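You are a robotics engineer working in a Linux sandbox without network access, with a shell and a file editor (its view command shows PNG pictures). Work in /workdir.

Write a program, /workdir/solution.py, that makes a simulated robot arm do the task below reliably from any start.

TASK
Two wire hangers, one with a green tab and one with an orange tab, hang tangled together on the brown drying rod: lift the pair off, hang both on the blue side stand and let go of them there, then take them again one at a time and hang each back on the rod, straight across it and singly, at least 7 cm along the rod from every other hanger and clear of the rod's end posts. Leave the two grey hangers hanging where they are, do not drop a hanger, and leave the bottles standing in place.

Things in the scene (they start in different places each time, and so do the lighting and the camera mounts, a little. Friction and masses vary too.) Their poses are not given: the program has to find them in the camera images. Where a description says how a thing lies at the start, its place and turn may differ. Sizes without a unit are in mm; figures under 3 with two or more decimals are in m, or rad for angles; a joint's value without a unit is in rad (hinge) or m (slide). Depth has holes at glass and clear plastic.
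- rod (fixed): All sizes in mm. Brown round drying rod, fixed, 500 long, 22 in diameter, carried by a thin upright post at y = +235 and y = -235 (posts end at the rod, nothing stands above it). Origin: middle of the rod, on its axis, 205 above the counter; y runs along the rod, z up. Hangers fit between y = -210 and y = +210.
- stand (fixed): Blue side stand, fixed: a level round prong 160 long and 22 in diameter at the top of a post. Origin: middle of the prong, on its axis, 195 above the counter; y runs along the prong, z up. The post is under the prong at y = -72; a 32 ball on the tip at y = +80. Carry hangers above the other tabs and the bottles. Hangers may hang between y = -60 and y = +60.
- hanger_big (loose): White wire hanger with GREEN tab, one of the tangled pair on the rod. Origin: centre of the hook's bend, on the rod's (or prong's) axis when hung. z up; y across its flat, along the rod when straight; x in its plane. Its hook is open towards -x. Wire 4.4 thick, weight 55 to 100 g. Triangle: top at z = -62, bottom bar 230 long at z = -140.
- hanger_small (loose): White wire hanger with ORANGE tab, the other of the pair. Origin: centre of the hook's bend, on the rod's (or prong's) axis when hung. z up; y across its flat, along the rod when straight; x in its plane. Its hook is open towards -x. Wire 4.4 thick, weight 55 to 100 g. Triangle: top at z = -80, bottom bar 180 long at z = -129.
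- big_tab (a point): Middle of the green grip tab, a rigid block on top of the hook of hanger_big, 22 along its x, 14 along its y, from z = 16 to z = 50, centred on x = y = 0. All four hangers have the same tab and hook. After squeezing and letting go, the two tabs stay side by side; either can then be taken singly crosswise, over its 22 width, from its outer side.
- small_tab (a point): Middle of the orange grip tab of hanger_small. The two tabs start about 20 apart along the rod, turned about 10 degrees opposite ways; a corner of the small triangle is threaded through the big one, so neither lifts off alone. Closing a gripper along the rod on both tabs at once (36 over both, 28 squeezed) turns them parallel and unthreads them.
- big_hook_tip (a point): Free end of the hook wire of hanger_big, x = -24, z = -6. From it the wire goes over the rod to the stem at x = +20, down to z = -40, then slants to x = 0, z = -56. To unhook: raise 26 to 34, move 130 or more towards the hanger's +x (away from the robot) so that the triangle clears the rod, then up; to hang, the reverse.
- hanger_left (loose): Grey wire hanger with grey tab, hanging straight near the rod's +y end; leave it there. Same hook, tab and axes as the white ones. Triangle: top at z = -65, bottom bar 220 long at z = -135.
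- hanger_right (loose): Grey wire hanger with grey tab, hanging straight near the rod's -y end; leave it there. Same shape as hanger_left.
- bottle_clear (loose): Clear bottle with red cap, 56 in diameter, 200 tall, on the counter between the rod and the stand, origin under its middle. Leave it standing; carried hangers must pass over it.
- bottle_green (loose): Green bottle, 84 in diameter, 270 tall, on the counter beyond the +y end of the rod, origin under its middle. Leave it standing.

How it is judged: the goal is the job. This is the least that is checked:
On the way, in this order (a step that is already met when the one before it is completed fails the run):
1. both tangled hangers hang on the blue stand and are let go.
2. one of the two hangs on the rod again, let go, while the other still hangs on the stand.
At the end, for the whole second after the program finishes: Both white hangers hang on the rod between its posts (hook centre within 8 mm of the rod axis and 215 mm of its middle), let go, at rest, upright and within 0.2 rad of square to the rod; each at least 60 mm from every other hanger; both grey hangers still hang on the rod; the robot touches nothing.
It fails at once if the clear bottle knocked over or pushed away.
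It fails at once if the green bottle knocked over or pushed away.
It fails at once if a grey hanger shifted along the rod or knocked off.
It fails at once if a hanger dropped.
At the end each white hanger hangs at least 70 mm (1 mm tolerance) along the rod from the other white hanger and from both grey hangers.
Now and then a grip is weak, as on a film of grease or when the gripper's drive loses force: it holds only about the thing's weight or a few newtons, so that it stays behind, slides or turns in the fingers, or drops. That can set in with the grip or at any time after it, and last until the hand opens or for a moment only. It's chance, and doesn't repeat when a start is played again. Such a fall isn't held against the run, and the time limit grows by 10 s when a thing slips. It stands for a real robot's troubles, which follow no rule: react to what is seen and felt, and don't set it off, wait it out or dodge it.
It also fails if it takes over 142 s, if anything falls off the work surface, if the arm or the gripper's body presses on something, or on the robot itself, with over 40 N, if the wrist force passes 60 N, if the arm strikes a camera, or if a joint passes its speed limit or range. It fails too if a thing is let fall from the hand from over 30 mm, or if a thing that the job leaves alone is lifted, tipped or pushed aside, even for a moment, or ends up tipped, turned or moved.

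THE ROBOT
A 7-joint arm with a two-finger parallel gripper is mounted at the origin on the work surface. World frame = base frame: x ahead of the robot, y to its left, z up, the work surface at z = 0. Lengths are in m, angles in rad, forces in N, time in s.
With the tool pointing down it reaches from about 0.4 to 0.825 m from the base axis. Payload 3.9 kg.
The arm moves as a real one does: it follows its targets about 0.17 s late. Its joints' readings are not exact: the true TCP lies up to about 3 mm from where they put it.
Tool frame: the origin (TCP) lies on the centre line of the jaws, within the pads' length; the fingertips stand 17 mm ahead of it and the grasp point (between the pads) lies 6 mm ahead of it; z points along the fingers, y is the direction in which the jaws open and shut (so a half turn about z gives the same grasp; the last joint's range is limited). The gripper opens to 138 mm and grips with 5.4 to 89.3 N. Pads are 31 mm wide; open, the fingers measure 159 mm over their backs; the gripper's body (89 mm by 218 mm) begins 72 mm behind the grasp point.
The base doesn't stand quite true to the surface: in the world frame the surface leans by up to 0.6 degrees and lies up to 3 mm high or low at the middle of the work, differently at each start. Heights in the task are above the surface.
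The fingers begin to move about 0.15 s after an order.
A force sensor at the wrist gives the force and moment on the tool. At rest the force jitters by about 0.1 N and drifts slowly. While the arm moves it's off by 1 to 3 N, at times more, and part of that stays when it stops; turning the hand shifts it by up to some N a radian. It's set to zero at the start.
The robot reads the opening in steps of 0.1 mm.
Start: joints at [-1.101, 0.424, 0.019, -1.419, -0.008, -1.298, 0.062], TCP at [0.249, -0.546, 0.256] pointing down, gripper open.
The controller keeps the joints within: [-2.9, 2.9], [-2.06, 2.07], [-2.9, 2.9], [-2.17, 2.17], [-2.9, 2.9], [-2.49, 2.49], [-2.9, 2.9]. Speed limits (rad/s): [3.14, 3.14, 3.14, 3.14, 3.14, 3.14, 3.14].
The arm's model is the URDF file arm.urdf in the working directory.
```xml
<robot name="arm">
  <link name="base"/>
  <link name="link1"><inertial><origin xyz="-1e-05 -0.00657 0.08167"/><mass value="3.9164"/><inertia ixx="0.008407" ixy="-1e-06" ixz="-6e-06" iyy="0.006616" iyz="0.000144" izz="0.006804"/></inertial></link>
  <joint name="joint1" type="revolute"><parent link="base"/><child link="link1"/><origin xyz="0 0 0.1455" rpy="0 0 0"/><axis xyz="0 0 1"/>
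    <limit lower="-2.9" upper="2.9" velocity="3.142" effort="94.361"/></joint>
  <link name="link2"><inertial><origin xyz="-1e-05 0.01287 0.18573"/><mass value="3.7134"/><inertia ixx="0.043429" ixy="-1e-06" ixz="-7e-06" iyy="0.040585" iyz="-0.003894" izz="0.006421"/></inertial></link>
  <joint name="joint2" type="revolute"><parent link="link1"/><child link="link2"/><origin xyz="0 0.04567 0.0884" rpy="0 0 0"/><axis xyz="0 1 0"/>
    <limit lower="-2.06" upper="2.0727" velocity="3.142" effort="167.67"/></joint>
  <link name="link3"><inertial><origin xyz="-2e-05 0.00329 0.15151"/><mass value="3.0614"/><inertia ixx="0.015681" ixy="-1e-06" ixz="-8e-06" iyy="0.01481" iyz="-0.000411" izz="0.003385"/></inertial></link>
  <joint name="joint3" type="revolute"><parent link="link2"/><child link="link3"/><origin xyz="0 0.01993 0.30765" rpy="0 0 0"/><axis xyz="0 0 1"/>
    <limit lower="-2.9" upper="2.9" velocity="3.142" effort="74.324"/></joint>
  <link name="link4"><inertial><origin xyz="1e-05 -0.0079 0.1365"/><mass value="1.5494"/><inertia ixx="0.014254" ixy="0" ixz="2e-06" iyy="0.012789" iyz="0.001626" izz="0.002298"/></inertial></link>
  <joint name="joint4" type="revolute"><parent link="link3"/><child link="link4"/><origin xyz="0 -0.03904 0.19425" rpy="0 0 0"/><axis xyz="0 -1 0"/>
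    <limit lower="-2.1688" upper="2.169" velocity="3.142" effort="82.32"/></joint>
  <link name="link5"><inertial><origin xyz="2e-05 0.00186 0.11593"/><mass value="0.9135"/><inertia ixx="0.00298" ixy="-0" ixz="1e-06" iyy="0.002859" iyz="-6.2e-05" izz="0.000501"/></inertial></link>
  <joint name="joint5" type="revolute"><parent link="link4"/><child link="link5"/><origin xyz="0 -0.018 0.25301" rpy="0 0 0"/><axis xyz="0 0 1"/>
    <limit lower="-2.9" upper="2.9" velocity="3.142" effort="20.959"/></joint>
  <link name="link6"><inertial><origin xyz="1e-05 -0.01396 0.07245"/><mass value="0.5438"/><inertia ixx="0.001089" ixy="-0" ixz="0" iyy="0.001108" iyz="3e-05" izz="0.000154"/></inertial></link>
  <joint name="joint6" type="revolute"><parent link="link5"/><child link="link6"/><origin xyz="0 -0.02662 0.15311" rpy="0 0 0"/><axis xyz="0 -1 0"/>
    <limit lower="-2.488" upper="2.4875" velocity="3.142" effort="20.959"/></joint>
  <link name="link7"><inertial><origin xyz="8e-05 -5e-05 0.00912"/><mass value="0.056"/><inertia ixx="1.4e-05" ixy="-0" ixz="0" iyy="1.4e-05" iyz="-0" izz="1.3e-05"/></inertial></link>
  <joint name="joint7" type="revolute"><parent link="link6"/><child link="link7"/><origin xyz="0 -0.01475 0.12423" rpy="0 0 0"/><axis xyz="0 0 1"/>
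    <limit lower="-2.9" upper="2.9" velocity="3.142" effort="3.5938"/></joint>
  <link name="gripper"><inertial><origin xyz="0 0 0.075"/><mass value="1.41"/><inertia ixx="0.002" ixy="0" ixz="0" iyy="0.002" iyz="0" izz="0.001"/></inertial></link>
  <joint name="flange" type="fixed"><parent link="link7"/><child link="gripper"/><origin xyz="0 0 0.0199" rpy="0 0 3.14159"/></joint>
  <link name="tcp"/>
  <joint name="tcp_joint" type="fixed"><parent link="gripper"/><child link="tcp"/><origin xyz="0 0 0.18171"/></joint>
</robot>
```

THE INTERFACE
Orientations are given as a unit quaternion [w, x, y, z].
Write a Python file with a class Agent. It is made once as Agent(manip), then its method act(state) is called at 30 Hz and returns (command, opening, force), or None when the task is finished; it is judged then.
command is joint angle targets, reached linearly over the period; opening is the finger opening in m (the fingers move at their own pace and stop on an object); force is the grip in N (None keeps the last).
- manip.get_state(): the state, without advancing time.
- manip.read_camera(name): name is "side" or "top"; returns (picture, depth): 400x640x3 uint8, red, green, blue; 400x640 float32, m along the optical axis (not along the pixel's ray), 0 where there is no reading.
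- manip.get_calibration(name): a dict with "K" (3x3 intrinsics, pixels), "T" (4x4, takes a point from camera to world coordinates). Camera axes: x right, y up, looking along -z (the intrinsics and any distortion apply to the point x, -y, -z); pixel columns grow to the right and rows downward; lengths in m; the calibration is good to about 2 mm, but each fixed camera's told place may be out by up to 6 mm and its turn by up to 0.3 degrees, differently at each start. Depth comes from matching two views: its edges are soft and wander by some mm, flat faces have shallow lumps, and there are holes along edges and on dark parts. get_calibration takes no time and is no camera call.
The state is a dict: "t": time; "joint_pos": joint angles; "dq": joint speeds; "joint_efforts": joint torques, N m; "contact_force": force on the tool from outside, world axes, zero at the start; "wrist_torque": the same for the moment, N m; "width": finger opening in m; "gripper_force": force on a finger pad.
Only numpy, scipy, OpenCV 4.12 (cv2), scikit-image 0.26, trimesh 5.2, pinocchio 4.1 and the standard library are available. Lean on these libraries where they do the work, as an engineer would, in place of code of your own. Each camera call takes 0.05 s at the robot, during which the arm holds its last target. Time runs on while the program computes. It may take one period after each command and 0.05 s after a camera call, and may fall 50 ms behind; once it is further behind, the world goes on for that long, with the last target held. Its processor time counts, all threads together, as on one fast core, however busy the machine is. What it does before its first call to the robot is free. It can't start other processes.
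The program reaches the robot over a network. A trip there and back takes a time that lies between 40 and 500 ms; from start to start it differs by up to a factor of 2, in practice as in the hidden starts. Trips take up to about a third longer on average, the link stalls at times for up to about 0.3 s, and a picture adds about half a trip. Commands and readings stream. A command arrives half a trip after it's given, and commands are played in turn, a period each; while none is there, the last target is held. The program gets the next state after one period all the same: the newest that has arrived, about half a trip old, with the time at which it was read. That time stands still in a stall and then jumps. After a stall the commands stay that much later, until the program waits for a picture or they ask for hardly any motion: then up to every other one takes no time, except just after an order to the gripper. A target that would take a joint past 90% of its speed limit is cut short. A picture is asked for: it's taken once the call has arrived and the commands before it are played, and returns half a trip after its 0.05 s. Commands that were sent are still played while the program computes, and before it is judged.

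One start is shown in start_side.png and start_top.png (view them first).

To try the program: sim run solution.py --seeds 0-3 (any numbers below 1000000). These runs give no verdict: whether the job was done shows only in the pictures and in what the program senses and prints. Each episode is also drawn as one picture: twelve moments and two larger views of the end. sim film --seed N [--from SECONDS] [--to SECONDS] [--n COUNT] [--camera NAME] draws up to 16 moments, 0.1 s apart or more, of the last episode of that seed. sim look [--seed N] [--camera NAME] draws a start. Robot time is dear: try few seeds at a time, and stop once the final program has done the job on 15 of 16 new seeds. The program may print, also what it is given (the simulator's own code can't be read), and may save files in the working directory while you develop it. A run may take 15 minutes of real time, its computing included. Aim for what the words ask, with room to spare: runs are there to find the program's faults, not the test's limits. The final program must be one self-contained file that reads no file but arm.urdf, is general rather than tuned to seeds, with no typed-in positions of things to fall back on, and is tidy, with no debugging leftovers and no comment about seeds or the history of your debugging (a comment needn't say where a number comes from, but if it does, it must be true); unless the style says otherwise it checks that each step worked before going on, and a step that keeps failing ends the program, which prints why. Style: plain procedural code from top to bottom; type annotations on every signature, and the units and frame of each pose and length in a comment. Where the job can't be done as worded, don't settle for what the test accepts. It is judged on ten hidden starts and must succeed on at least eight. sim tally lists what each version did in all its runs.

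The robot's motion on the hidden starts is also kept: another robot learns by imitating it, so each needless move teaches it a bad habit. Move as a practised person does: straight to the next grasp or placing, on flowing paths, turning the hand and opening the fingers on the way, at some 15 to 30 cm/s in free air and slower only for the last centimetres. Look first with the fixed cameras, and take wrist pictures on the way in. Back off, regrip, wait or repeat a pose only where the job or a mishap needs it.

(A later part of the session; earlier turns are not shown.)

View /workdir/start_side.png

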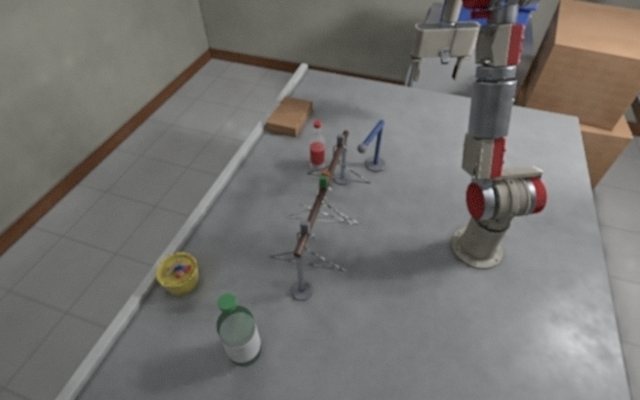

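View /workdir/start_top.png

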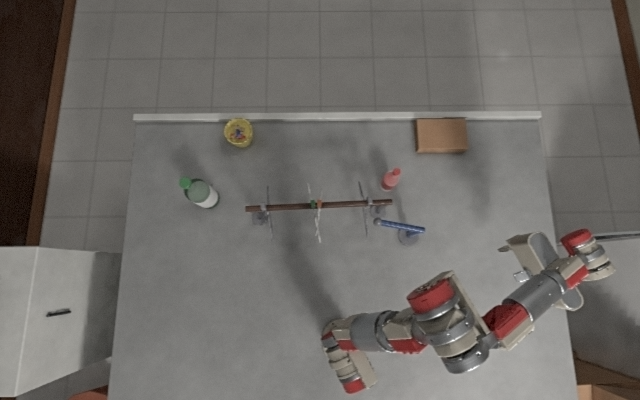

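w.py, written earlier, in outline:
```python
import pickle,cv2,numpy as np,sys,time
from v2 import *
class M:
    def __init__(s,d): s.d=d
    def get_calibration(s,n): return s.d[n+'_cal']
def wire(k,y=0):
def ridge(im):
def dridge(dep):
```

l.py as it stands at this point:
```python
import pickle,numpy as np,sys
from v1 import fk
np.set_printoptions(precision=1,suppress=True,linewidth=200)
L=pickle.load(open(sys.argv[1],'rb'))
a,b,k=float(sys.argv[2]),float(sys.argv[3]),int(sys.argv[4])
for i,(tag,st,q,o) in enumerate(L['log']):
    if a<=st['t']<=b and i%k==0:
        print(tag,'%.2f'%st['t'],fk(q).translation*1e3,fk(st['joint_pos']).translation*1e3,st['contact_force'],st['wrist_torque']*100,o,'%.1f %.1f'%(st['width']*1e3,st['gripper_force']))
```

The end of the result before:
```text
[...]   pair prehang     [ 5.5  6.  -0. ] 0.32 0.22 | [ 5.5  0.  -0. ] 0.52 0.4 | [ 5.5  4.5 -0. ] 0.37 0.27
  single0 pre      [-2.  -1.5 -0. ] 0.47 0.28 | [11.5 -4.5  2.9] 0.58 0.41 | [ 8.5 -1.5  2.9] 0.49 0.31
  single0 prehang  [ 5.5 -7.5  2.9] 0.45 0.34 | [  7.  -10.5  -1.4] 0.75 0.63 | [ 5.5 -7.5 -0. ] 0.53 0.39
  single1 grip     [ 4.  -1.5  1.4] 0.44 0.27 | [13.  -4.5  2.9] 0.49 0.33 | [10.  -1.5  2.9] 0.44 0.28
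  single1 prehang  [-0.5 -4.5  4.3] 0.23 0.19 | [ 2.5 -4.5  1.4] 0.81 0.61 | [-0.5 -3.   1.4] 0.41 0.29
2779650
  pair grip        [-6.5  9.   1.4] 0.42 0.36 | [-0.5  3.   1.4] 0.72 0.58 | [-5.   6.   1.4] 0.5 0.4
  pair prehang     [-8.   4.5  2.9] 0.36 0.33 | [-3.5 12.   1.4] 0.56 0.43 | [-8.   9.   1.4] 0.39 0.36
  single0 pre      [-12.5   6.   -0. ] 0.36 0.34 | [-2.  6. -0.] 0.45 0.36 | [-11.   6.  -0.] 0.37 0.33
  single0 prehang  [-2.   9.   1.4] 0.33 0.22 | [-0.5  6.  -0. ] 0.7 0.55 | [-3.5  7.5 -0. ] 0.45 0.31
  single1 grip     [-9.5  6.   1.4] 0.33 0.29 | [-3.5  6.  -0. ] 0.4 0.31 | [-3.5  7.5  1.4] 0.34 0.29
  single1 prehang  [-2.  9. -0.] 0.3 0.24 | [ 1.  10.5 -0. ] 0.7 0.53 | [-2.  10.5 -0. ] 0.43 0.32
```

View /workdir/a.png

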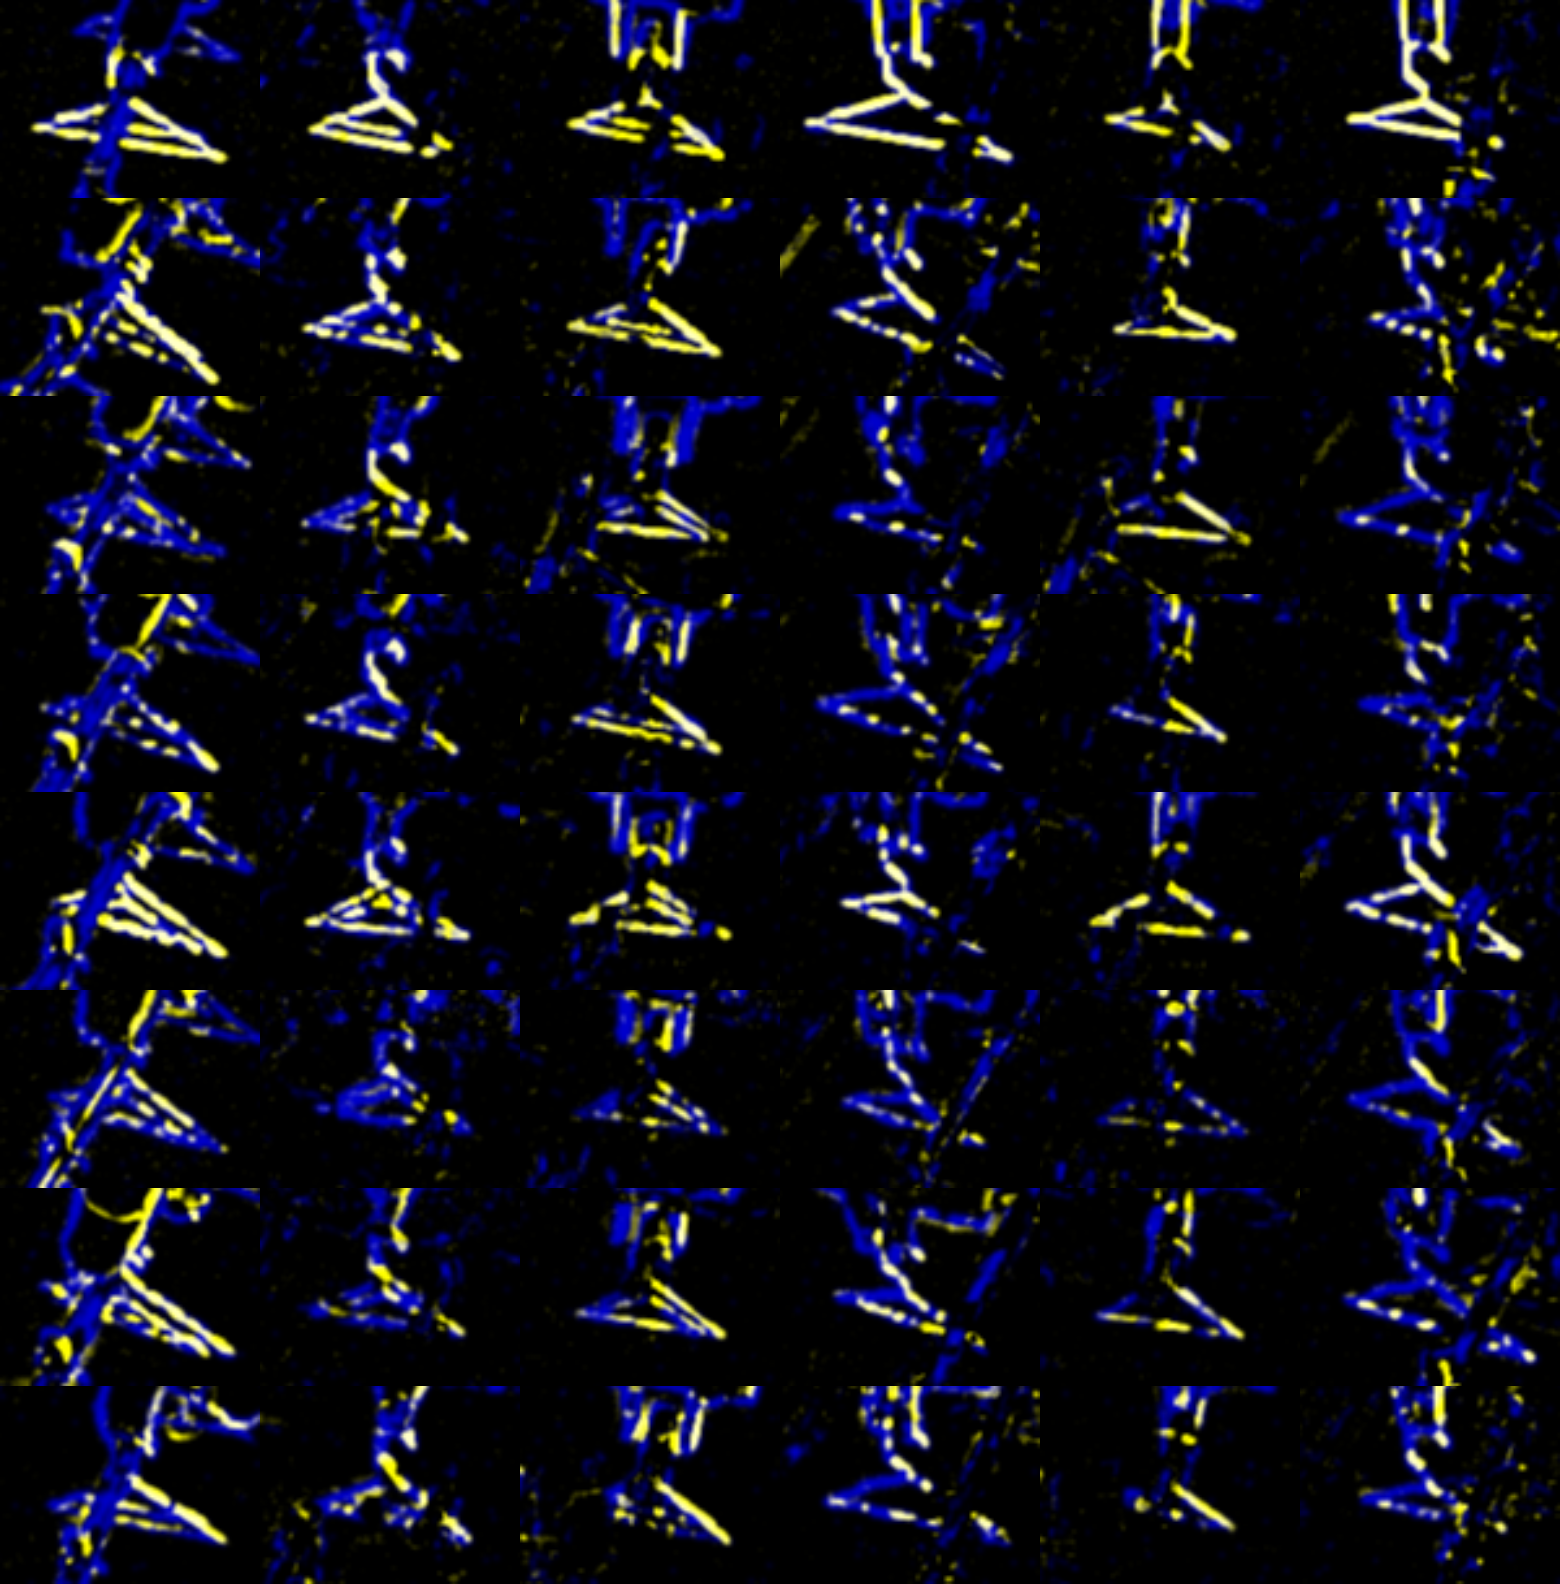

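```bash
cd /workdir; cat > e.py <<'E'
from w import *
rows=[]
for f in '2527532 2501164 2516921 2504676 2513671 2882145 2314747 2779650'.split():
    L=pickle.load(open(f'data/r_{f}.pkl','rb'));cam=open_camera(M(L),'side')
    P=[p for p in L['pics'] if p[0][:3]=='end']
    uv=project(cam,fk(P[0][4]['joint_pos']).translation-[0,-.03,.2])[0];c=(float(round(uv[0])),float(round(uv[1])))
    I=[cv2.getRectSubPix(p[2],(110,90),c).astype(float) for p in P]
    a=[I[0]]+[np.clip(128+4*(I[i]-I[i+1]),0,255) for i in range(3)]
    rows.append(cv2.resize(np.hstack(a).astype('u1')[...,::-1],None,fx=2.2,fy=2.2))
cv2.imwrite('a.png',np.hstack([np.vstack(rows[:4]),np.vstack(rows[4:])]))
E
python e.py; python l.py data/r_2501164.pkl 26.9 30 2;python l.py data/r_2501164.pkl 33.9 37 2
```

View /workdir/a.png

```text
approach 26.94 [ 515.6 -353.1  236.7] [ 515.  -305.3  333.1] [-2.6  1.2 -0.9] [ 1.3 -0.7  1.2] 0.07 70.0 0.0
approach 27.01 [ 515.6 -353.1  234.1] [ 513.7 -318.8  328.5] [-2.8  2.6 -0.4] [0.4 0.3 0.5] 0.07 70.0 0.0
approach 27.09 [ 515.6 -353.1  233. ] [ 512.7 -335.7  319.6] [-1.3  2.  -0.8] [-3.1 -1.9  2.2] 0.07 70.0 0.0
approach 27.16 [ 515.6 -353.1  232.8] [ 512.  -348.6  311.3] [-1.5 -0.5  0.5] [-14.1  10.9   1.1] 0.07 70.0 0.0
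approach 27.23 [ 515.6 -353.1  232.8] [ 513.6 -357.9  302.3] [ 0.6 -2.5 -0.9] [-25.2  -7.5   0.5] 0.07 70.0 0.0
approach 27.29 [ 515.6 -353.1  232.8] [ 514.3 -358.9  290.4] [-2.3 -0.6 -1.8] [-14.6  10.4   2.7] 0.07 70.0 0.0
close 27.32 [ 515.6 -353.1  232.8] [ 514.8 -358.1  285.8] [-0.1  2.5 -1.3] [ 8.5 -3.2  0.6] 0 70.0 0.0
close 27.38 [ 515.6 -353.1  232.8] [ 516.  -356.8  275.1] [-2.6  2.  -0.7] [2.2 0.3 0.8] 0 70.0 0.0
close 27.45 [ 515.6 -353.1  232.8] [ 517.1 -355.3  265.8] [-3.   0.9 -1.5] [-0.8 -0.1  1.4] 0 70.0 0.0
close 27.55 [ 515.6 -353.1  232.8] [ 518.3 -352.5  253.1] [-1.1  2.  -0.5] [14.8 -9.7 -0.6] 0 70.0 0.0
close 27.62 [ 515.6 -353.1  232.8] [ 517.4 -352.7  245.1] [-1.5  0.3 -1.5] [-0.7 -0.3  0.3] 0 70.0 0.0
close 27.69 [ 515.6 -353.1  232.8] [ 516.3 -353.   240.2] [-1.7  0.8 -0.6] [-0.5 -0.3  1.3] 0 70.0 0.0
carry 27.76 [ 515.6 -353.1  232.8] [ 515.8 -352.8  236.9] [-1.9  1.6 -0.5] [ 3.7 -0.5  2.7] 0 70.0 0.0
carry 28.52 [ 515.6 -353.1  232.9] [ 512.1 -358.3  233.5] [-3.1  0.1  2.8] [-30.4  44.4   0.5] 0 24.1 28.5
carry 28.58 [ 515.6 -353.1  234. ] [ 512.2 -358.1  233.5] [-3.4 -0.   2.5] [-27.9  49.4   0.4] 0 24.1 28.5
carry 28.68 [ 515.7 -353.1  236.7] [ 512.5 -357.6  233.6] [-3.7 -0.2  2.7] [-23.1  61.1   2.1] 0 24.1 28.6
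carry 28.74 [ 516.2 -353.1  241. ] [ 512.9 -356.9  233.7] [-4.4  0.1  4.2] [-31.4  79.1   1.4] 0 24.2 28.7
carry 28.77 [ 517.1 -353.1  246.2] [ 513.  -356.7  233.8] [-4.8 -0.1  4.5] [-32.4  83.7   0.2] 0 24.2 28.8
carry 28.84 [ 518.8 -353.   251.5] [ 513.  -356.6  233.8] [-4.2 -0.3  4.7] [-32.1  69.9   2.5] 0 24.2 28.7
carry 28.90 [ 521.6 -352.9  256.5] [ 513.  -356.6  233.8] [-4.3 -0.2  5.7] [-32.8  70.6   2.2] 0 24.2 28.8
carry 28.94 [ 525.9 -352.6  260.9] [ 513.  -356.6  233.8] [-4.4 -0.1  6. ] [-29.2  71.8   3. ] 0 24.2 28.8
carry 29.01 [ 531.6 -352.2  264.7] [ 513.1 -356.6  233.8] [-4.3 -0.1  6.1] [-31.4  73.2   2.9] 0 24.2 28.9
carry 29.15 [ 538.4 -351.8  268.5] [ 513.1 -356.6  233.8] [-4.3 -0.2  6.1] [-29.8  72.5   0.9] 0 24.2 28.9
carry 29.19 [ 545.7 -351.3  273.4] [ 513.  -356.5  233.8] [-3.5 -1.2  5.7] [-45.6  52.4   2.1] 0 24.2 28.7
carry 29.23 [ 553.  -350.9  279.6] [ 512.6 -355.8  233.7] [-2.5 -1.8  5.5] [-40.2  37.1   1.5] 0 24.1 28.6
carry 29.30 [ 560.4 -350.5  287.2] [ 512.3 -352.7  233.7] [-3.6 -1.  -0.3] [-26.8  40.    1.2] 0 24.1 28.4
carry 29.39 [ 567.9 -350.   295.8] [ 518.5 -346.1  237.8] [-1.5 -1.4 -0.7] [-17.1  13.1   0.9] 0 24.1 28.2
carry 29.46 [ 575.6 -349.6  305.4] [ 524.4 -342.4  243.2] [-1.   0.1 -1.2] [-13.   12.1   1.7] 0 24.1 28.3
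carry 29.53 [ 583.5 -349.1  315.9] [ 529.6 -340.4  250.4] [1.7 4.4 0.1] [ 30.1 -20.6   1.7] 0 24.1 28.2
carry 29.60 [ 591.4 -348.6  327.3] [ 531.2 -345.9  257.3] [-1.1 -0.7 -1.8] [-10.1   3.1   3.1] 0 24.1 28.2
carry 29.66 [ 599.2 -348.2  339.9] [ 532.9 -349.4  264.5] [-2.8  0.9  0.9] [-1.4  0.6  1.8] 0 24.1 28.2
carry 29.73 [ 606.6 -347.8  353.7] [ 536.1 -352.5  270. ] [-2.1  2.4  0.3] [2.  6.3 2.7] 0 24.1 28.2
carry 29.77 [ 613.1 -347.4  368.7] [ 539.6 -354.6  273.2] [-3.3 -1.1 -1.5] [-25.2  15.1   1.1] 0 24.1 28.2
carry 29.83 [ 618.5 -347.1  384.8] [ 545.5 -354.3  278.1] [-2.3  0.3 -2.5] [-2.7  9.1  2.7] 0 24.1 28.2
carry 29.90 [ 622.5 -346.8  402. ] [ 553.5 -353.   284.8] [-3.2  0.1 -1.9] [-1.7  4.2  2.2] 0 24.1 28.2
carry 30.00 [ 625.  -345.7  419.7] [ 566.  -350.1  296.8] [-1.8 -0.7 -1.3] [-0.4  9.   3.1] 0 24.1 28.2
hang 33.94 [578.8  71.  285.6] [612.7  67.2 304.6] [-1.4  1.1 -0.8] [-0.7 -1.2  1.9] 0 23.1 28.7
hang 34.02 [572.2  71.6 282.8] [612.7  67.2 304.6] [-1.4  1.2 -0.8] [ 1.3 -1.7  0.8] 0 23.1 28.7
hang 34.09 [565.7  72.3 280.4] [612.7  67.3 304.6] [-1.3  1.3 -0.7] [ 0.2 -0.8  1.1] 0 23.1 28.7
hang 34.19 [559.8  72.9 278.1] [612.4  67.3 303.8] [-1.1  1.5  0.3] [ 0.8 -2.1  1.2] 0 23.1 28.7
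hang 34.25 [554.7  73.4 275.5] [611.5  67.4 301.4] [-0.1  0.4  0.2] [-0.9 -4.2  3.7] 0 23.1 28.7
hang 34.26 [550.8  73.8 272.3] [611.4  67.4 301. ] [0.1 0.9 0.3] [-1.5 -4.2  0.4] 0 23.1 28.7
hang 34.33 [548.   74.2 268.6] [609.5  67.8 296.5] [ 0.7  1.4 -0.4] [  1.7 -25.3   0.5] 0 23.1 28.7
hang 34.39 [546.1  74.4 264.7] [603.8  67.7 293.3] [-2.5  1.3 -1. ] [-1.7  0.5  2. ] 0 23.3 28.7
hang 34.47 [544.9  74.5 261. ] [597.6  68.1 290.7] [-0.9  1.  -0.9] [-2.4 -7.9  1.8] 0 23.1 28.7
hang 34.58 [544.2  74.6 257.4] [586.1  69.7 285. ] [-2.3  1.9 -0.9] [ 0.  -3.   1.1] 0 23.1 28.7
hang 34.65 [543.7  74.7 254.1] [579.4  70.8 282.1] [-0.9  1.1 -0.7] [ 0.5 -0.9 -0.6] 0 23.1 28.7
hang 34.69 [543.5  74.7 251.1] [575.3  71.6 280.5] [-1.3  1.4 -2.4] [ 1.5 -2.2  0.3] 0 23.1 28.7
hang 34.76 [543.3  74.8 248.6] [568.9  72.8 278. ] [-1.9  1.8 -0.6] [5.8 1.  1. ] 0 23.1 28.7
hang 34.83 [543.3  74.8 247. ] [563.   73.2 275.8] [-1.6  1.2 -0.9] [ 0.2 -0.9  1.7] 0 23.1 28.7
hang 34.92 [543.3  74.8 246.4] [555.6  73.4 273.1] [-2.1  1.7 -0.8] [-0.2 -0.1  0.9] 0 23.1 28.7
hang 34.98 [543.3  74.8 246.2] [551.4  73.5 271.2] [-1.7  1.5 -0.7] [ 1.2 -0.3  2.2] 0 23.1 28.7
hang 35.02 [543.3  74.8 246.2] [549.1  73.7 269.4] [-2.7  1.3 -1.7] [-0.9  6.8  1. ] 0 23.3 28.7
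hang 35.08 [543.3  74.8 246.2] [547.3  74.  266.3] [-1.7  1.3 -1. ] [ 1.7 -3.2  1.6] 0 23.1 28.7
open 35.17 [543.3  74.8 246.2] [545.2  74.3 261.6] [-1.7  1.5 -1.5] [ 0.3 -0.1  0.5] 0.07 23.1 28.7
open 35.24 [543.3  74.8 246.2] [544.4  74.4 258.3] [-0.8  0.8 -1.1] [ 1.4 -0.4  2.6] 0.07 23.1 28.7
open 35.28 [543.3  74.8 246.2] [544.   74.4 256.3] [-1.3  0.7 -0.7] [ 1.1 -0.4  1.9] 0.07 23.1 28.7
open 35.35 [543.3  74.8 246.2] [543.6  74.3 253.8] [-1.4  1.5 -1.3] [-0.  -1.   2.7] 0.07 23.1 28.7
open 35.44 [543.3  74.8 246.2] [543.2  74.2 251.2] [-1.8  2.1 -0.7] [ 1.  -0.3  2. ] 0.07 23.1 28.7
open 35.51 [543.3  74.8 246.3] [543.   74.1 250.1] [-2.4  1.4  1.1] [ 4.6 19.5  1.7] 0.07 23.3 28.9
open 35.58 [543.3  74.8 247.6] [542.9  74.1 249.8] [-3.   1.4  4.2] [ 4.5 39.6 -0.2] 0.07 23.3 29.1
open 35.64 [543.3  74.8 252.1] [542.9  74.1 249.7] [-3.3  1.5  6. ] [ 5.8 51.3  3.3] 0.07 23.3 29.2
open 35.70 [543.3  74.8 260.9] [542.9  74.1 249.6] [-3.5  1.4  7.1] [ 7.6 58.6  0.2] 0.07 23.3 29.3
open 35.73 [543.3  74.8 273. ] [542.9  74.1 249.6] [-3.5  1.4  7.2] [ 6.5 58.8  1.2] 0.07 23.3 29.3
open 35.80 [543.3  74.8 286.2] [543.5  74.2 248.8] [-0.7  1.2  0.3] [ 1.  -5.   0.6] 0.07 27.7 0.0
open 35.92 [543.3  74.8 299.6] [543.5  74.7 248.6] [-1.2  1.2  0.9] [-3.7 -0.7  1.2] 0.07 54.9 0.0
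open 35.98 [543.3  74.8 312.9] [543.1  75.4 247.8] [-1.6  1.6 -0.5] [5.2 1.7 1.5] 0.07 66.2 0.0
open 36.02 [543.3  74.8 325.8] [543.3  75.4 247.8] [-1.2  1.4  0.6] [ 1.8 -1.2  1.8] 0.07 68.1 0.0
open 36.08 [543.3  74.8 336.5] [543.3  75.3 247.4] [-1.8  1.4 -0.3] [-0.2  0.7  1.5] 0.07 69.5 0.0
open 36.17 [543.3  74.8 343.1] [543.3  75.4 247.2] [-1.3  1.7 -0.2] [ 0.3 -3.   2.6] 0.07 69.9 0.0
open 36.24 [543.3  74.8 345.8] [542.3  75.  247.2] [-1.   1.4 -0.4] [-0.2 -3.8 -0. ] 0.07 70.0 0.0
open 36.33 [543.3  74.8 346.2] [539.5  74.4 251. ] [-2.   1.9 -1.5] [1.6 1.6 1.7] 0.07 70.0 0.0
```

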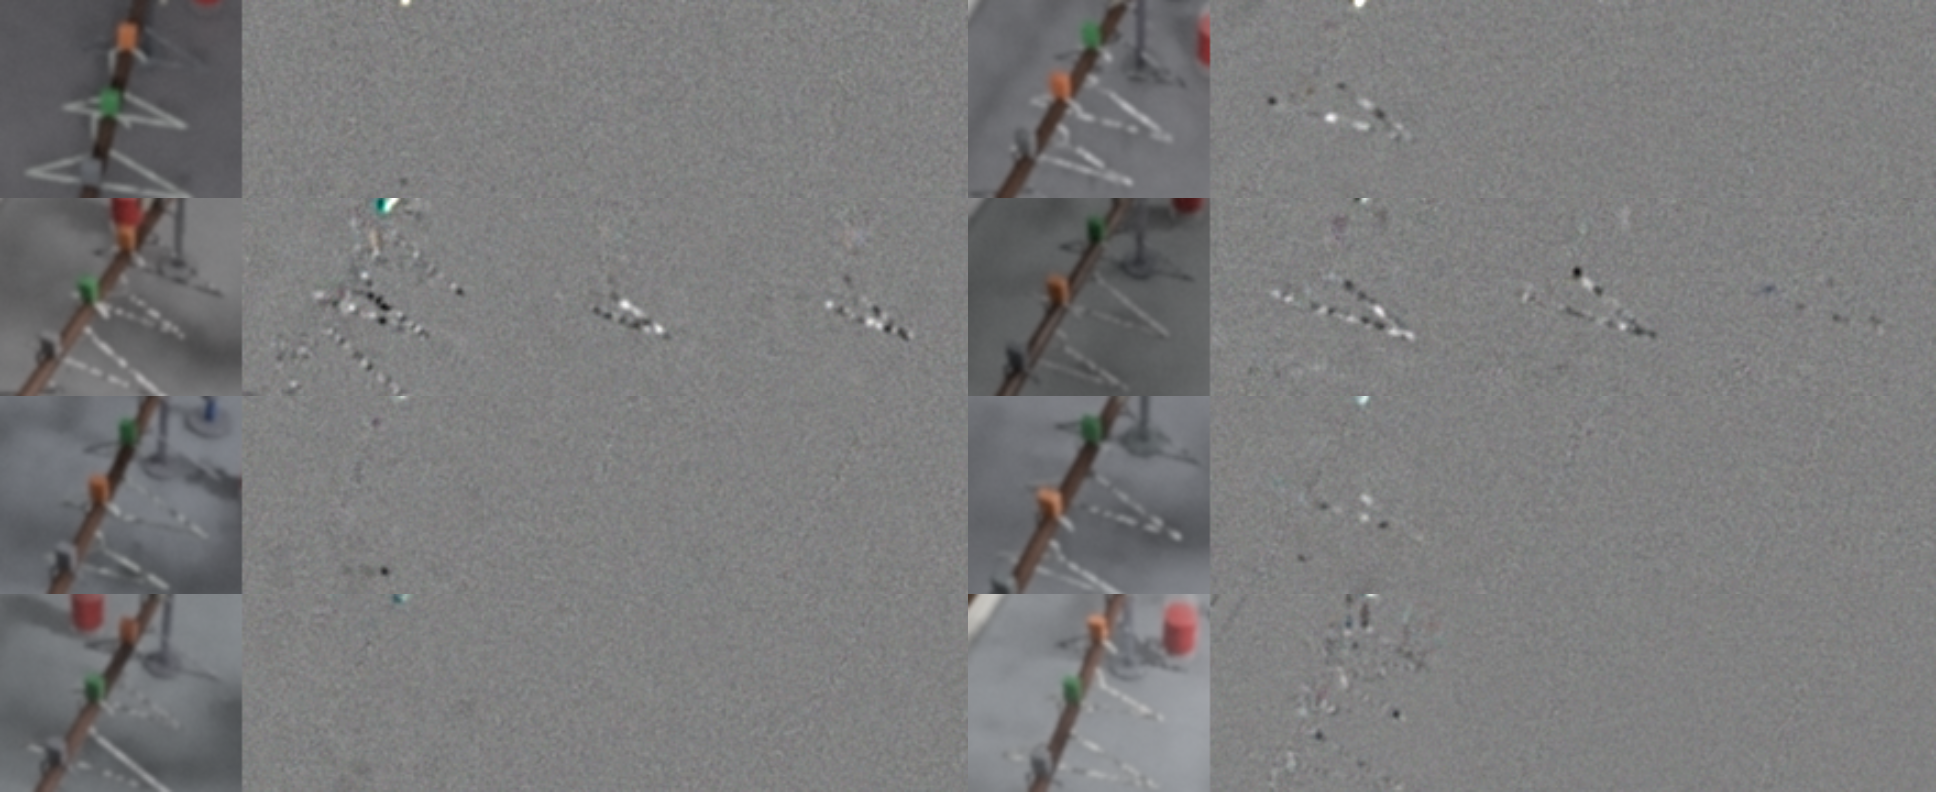

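```bash
cd /workdir; cat > b.py <<'E'
from w import *
a=[];b=[];c=[]
for i in range(8):
    d=pickle.load(open(f'data/s{i}.pkl','rb'))
    for n,l in(('side',a),('top',b)):
        cam=open_camera(M(d),n);uv=project(cam,np.array([0,0,.03]))[0]
        im=np.mean([x[0] for x in d[n]],0).astype('u1')
        x=cv2.getRectSubPix(im,(78,78),(float(round(uv[0])),float(round(uv[1]))))
        l.append(cv2.resize(x,None,fx=6,fy=6,interpolation=cv2.INTER_CUBIC)[...,::-1])
    cam=open_camera(M(d),'side');dep=np.median([x[1] for x in d['side']],0);P=cam.pose.translation+cam.rays*dep[...,None]
    r=np.hypot(P[...,0],P[...,1])
    print(i,[ (round(z*1e3),round(np.median(r[(r<.1)&(abs(P[...,2]-z)<.005)])*1e3)) for z in np.arange(.01,.16,.015)])
cv2.imwrite('a.png',np.vstack([np.hstack(a[:4]),np.hstack(a[4:]),np.hstack(b[:4])]))
E
python b.py
```

View /workdir/a.png

```text
0 [(10, 63), (25, 53), (40, 53), (55, 52), (70, 52), (85, 52), (100, 51), (115, 51), (130, 49), (145, 45)]
1 [(10, 75), (25, 53), (40, 52), (55, 53), (70, 52), (85, 51), (100, 51), (115, 52), (130, 52), (145, 48)]
2 [(10, 58), (25, 57), (40, 57), (55, 57), (70, 58), (85, 56), (100, 54), (115, 53), (130, 51), (145, 45)]
3 [(10, 70), (25, 53), (40, 52), (55, 52), (70, 52), (85, 52), (100, 53), (115, 52), (130, 52), (145, 48)]
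4 [(10, 59), (25, 50), (40, 49), (55, 48), (70, 48), (85, 49), (100, 50), (115, 51), (130, 50), (145, 42)]
5 [(10, 63), (25, 51), (40, 51), (55, 51), (70, 50), (85, 50), (100, 50), (115, 51), (130, 51), (145, 44)]
6 [(10, 53), (25, 50), (40, 50), (55, 50), (70, 50), (85, 49), (100, 49), (115, 50), (130, 48), (145, 44)]
7 [(10, 71), (25, 54), (40, 53), (55, 53), (70, 53), (85, 53), (100, 52), (115, 52), (130, 52), (145, 49)]
```

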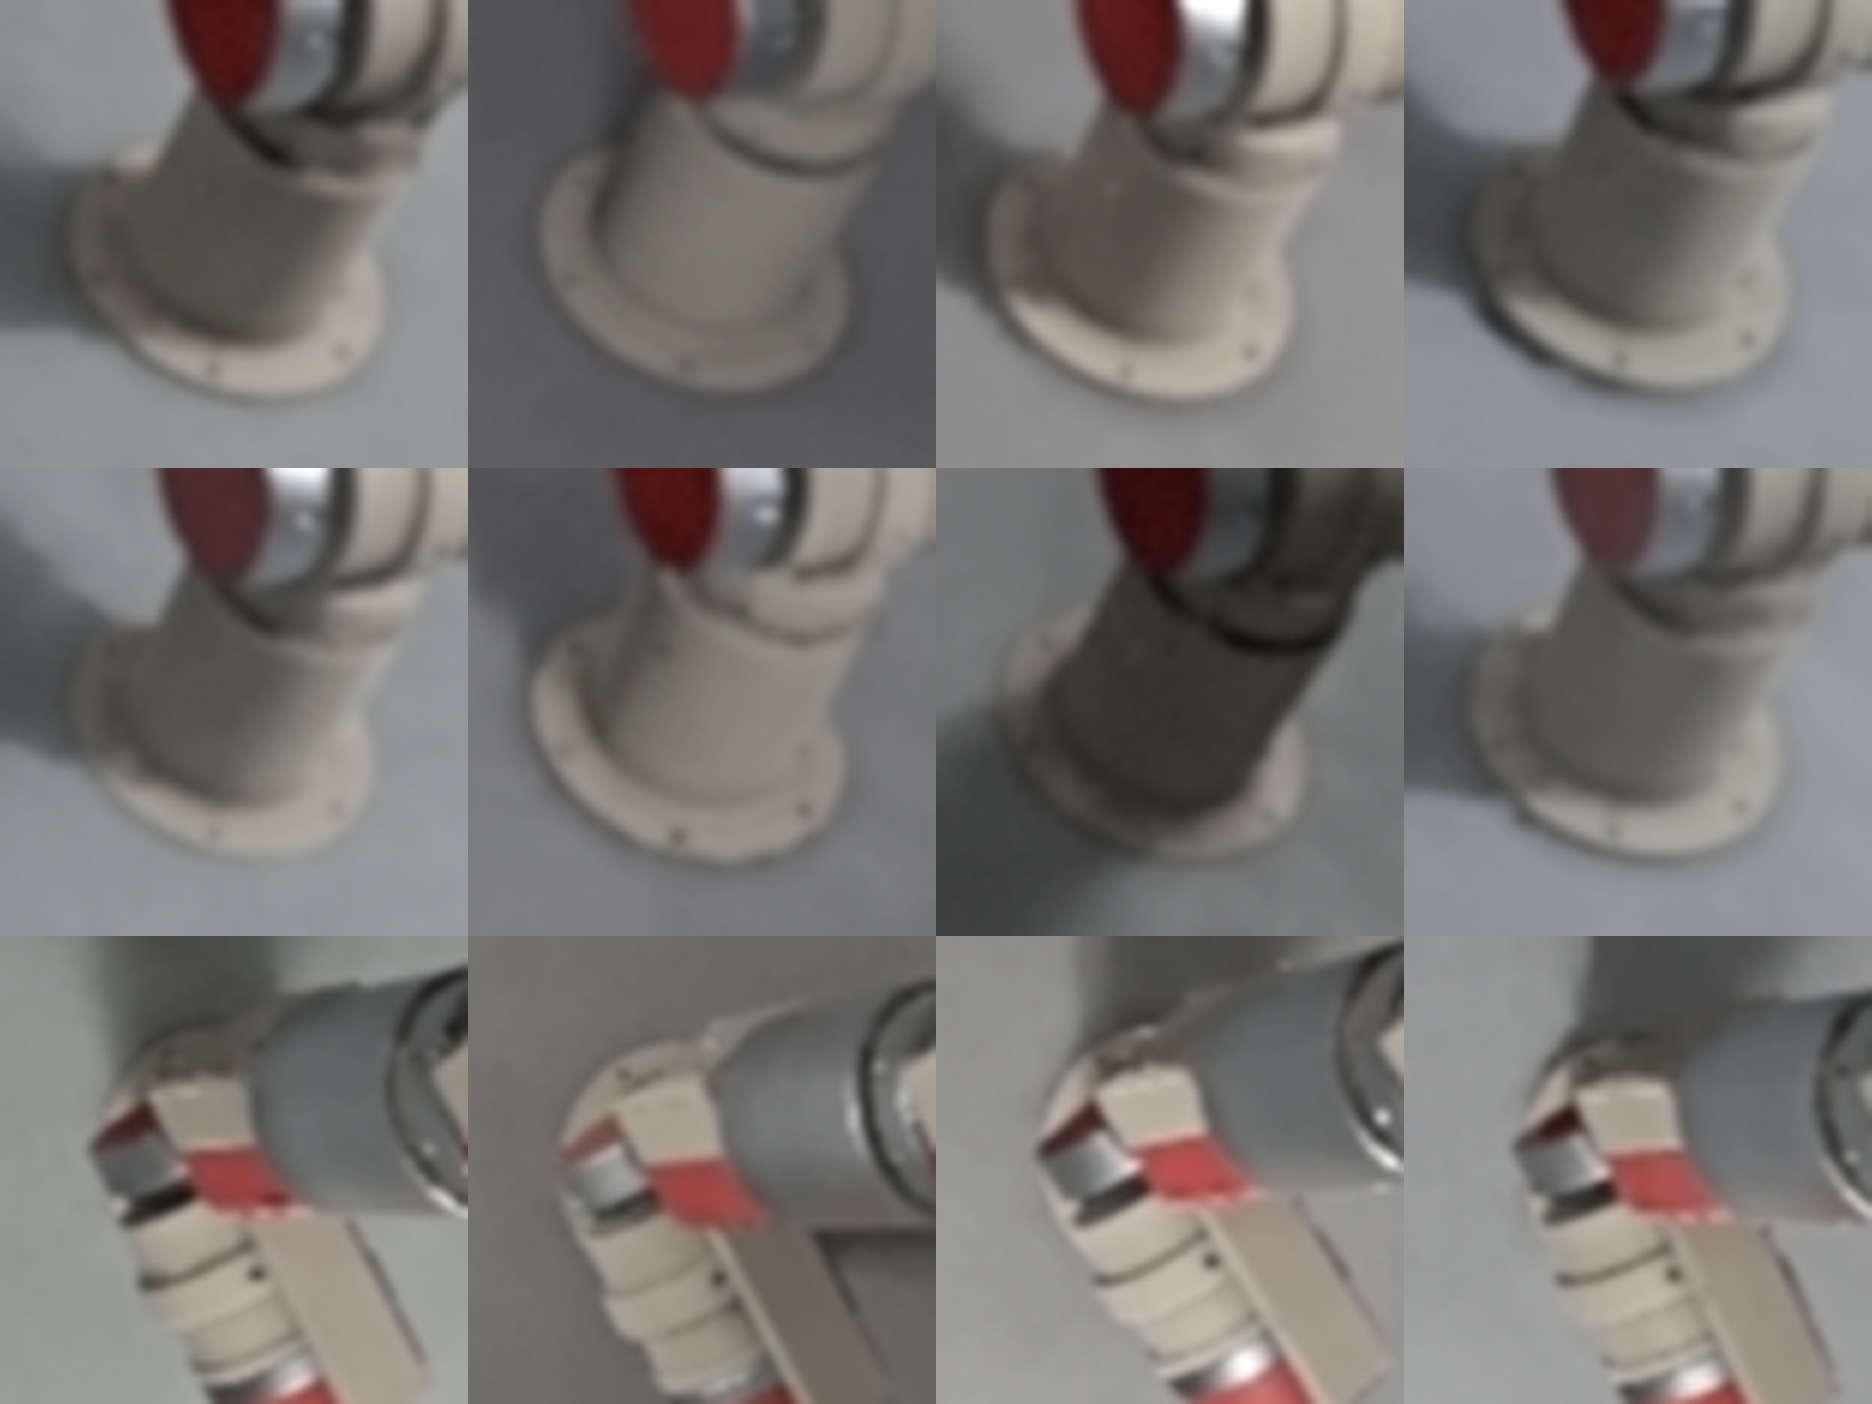

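```bash
cd /workdir; cat > b.py <<'E'
from w import *
np.set_printoptions(precision=1,suppress=True,linewidth=200)
def on_plane(cam,px,z):
    r=cam.rays[px];o=cam.pose.translation
    return o+r*((z-o[2])/r[...,2])[...,None]
def find_foot(cam,g):
    ev=(g[...,0]+g[...,1])/2-g[...,2]
    F=on_plane(cam,np.s_[:,:],.005)
    away=-cam.pose.translation[:2]/np.linalg.norm(cam.pose.translation[:2])
    v,u=np.nonzero((np.hypot(F[...,0],F[...,1])<.115)&(F[...,:2]@away<.06))
    px=np.c_[u,v].astype(float);seen=ev[v,u];seen=np.clip(seen,None,np.percentile(seen,75));xy=F[v,u,:2]
    def res(p):
        c=np.maximum(special.ndtr((p[2]-np.linalg.norm(xy-p[:2],axis=1))/.004),coverage(cam,np.array([[[p[0],p[1],.02],[p[0],p[1],.3]]]),p[3],px))
        A=np.c_[c,np.ones(len(c))]
        return A@np.linalg.lstsq(A,seen,rcond=None)[0]-seen
    return optimize.least_squares(res,[0,0,.08,.05],x_scale=.003,xtol=1e-4).x
def one(L,n,pic):
    cam=open_camera(M(L),n);im,dep=pic
    P=cam.pose.translation+cam.rays*dep[...,None];c=counter_plane(P);H=P[...,2]-level(c,P)
    work=(P[...,0]>.25)&(P[...,0]<.85)&(abs(P[...,1])<.7)
    f=im/np.median(im[work&(abs(H)<.01)],0);g=f/(f.sum(-1,keepdims=True)+.2)
    red=g[...,0]-(g[...,1]+g[...,2])/2; blue=g[...,2]-(g[...,1]+g[...,0])/2
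    band=work&(H>.18)&(H<.225);m=band&(red>.035)&(red<.2)
    tabs=ndimage.binary_dilation(work&(H>.228)&(H<.27),iterations=2)
    p=fit_shape(cam,np.clip(red,-1,np.median(red[m])),lambda p:apply(bar_frame(c,p,.205),[[[0,-.241,0],[0,.241,0]]]),line_guess(P[m][:,:2],.5),.011,~tabs)
    m2=band&(blue>.05)
    q=fit_shape(cam,np.clip(blue,-1,np.median(blue[m2])),lambda p:apply(bar_frame(c,p,.195),[[[0,-.071,0],[0,.056,0]],[[0,-.072,0],[0,-.072,-.18]]]),line_guess(P[m2][:,:2],.16),.011)
    return cam,c,p,q,g
for i,f in enumerate('2589015 2527532 2501164 2516921 2504676 2513671 2882145 2314747 2779650'.split()):
    L=pickle.load(open(f'data/r_{f}.pkl','rb'))
    ct,pt,rt,st,_=one(L,'top',L['pics'][0][2:4]);cs,ps,rs,ss,g=one(L,'side',L['pics'][1][2:4])
    foot=find_foot(cs,g)
    G=np.array([[.3,-.4,0],[.3,.4,0],[.7,-.4,0],[.7,.4,0]])
    def fix(cam,e,p): return p+e[:3]+np.cross(e[3:],p-cam.pose.translation)
    def ground(c): return G+np.outer(level(c,G),[0,0,1])
    def ends(c,r): return apply(bar_frame(c,r,.205),[[0,-.2,0],[0,.2,0]])
    def res(x):
        et,es,c=x[:6],x[6:12],x[12:]
        o=cs.pose.translation+es[:3];fp=fix(cs,es,np.array([*foot[:2],.005]));fp=o+(fp-o)*(.005-o[2])/(fp[2]-o[2])
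        a,b=fix(ct,et,ground(pt)),fix(cs,es,ground(ps))
        return np.r_[x/([.0035]*3+[.002]*3+[.0035]*3+[.002]*3+[.006,.006,.0018]),fp[:2]/[.001,.002],(a[:,2]-level(c,a))/.002,(b[:,2]-level(c,b))/.002,
          ((fix(ct,et,ends(pt,rt))-fix(cs,es,ends(ps,rs)))[:,:2]/[.002,.005]).ravel()]
    x=optimize.least_squares(res,np.zeros(15),x_scale=.003).x
    rod=fix(ct,x[:6],bar_frame(pt,rt,.205).translation);stand=fix(ct,x[:6],bar_frame(pt,st,.195).translation)
    d=[(fk(p[4]['joint_pos']).translation-fk([l for l in L['log'] if l[1]['t']>=p[4]['t']-.01][0][2]).translation)[0]*1e3 for p in L['pics'] if p[0] in('single0 grip','single1 grip')]
    print(i,'foot',foot*1e3,'cost %.1f'%(res(x)**2).sum(),'rod corr',apply(pin.SE3(L['rod']).inverse(),rod)*1e3,'stand corr',apply(pin.SE3(L['stand']).inverse(),stand)*1e3,'defl',np.array(d))
E
python b.py
```

```text
0 foot [-2.1  2.7 77.9 54.1] cost 6.6 rod corr [ 0.2 -0.1  0.4] stand corr [ 0.4 -0.   0.6] defl [-0.8 -0.8 -0.8 -0.7]
1 foot [-0.9  0.4 79.4 56.7] cost 5.1 rod corr [ 1.8 -0.7  0.3] stand corr [ 1.7 -0.5  0. ] defl [1.4 1.2]
2 foot [11.5  9.2 79.2 53.9] cost 13.4 rod corr [-5.6 -2.2  0.9] stand corr [-5.8 -1.2  1.1] defl [-4.5 -3.6]
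3 foot [-0.1 -0.3 79.1 49.2] cost 3.0 rod corr [-0.4 -0.4 -0.1] stand corr [-0.4 -0.3 -0.5] defl [-0.5 -0.6]
4 foot [-0.1  0.7 78.3 48.9] cost 5.6 rod corr [1.6 0.6 0. ] stand corr [1.8 0.5 0.7] defl [1.4 1.8]
5 foot [ 1.7  1.1 79.5 53.2] cost 4.1 rod corr [-0.2  0.   0.1] stand corr [-0.   0.   0.2] defl [0.5 0.7]
6 foot [ 1.8  3.1 75.8 55.9] cost 5.5 rod corr [1.6 0.4 0.2] stand corr [1.4 0.2 1. ] defl [-2.4 -2.8]
7 foot [ 1.   0.3 79.5 52.2] cost 3.6 rod corr [-0.5 -0.9 -0. ] stand corr [-0.5 -0.8 -0.2] defl [-1.6 -2.2]
8 foot [-4.6 -8.5 79.7 57.7] cost 4.8 rod corr [ 2.   2.4 -0.5] stand corr [ 1.8  2.6 -1.1] defl [-0. -0.]
```

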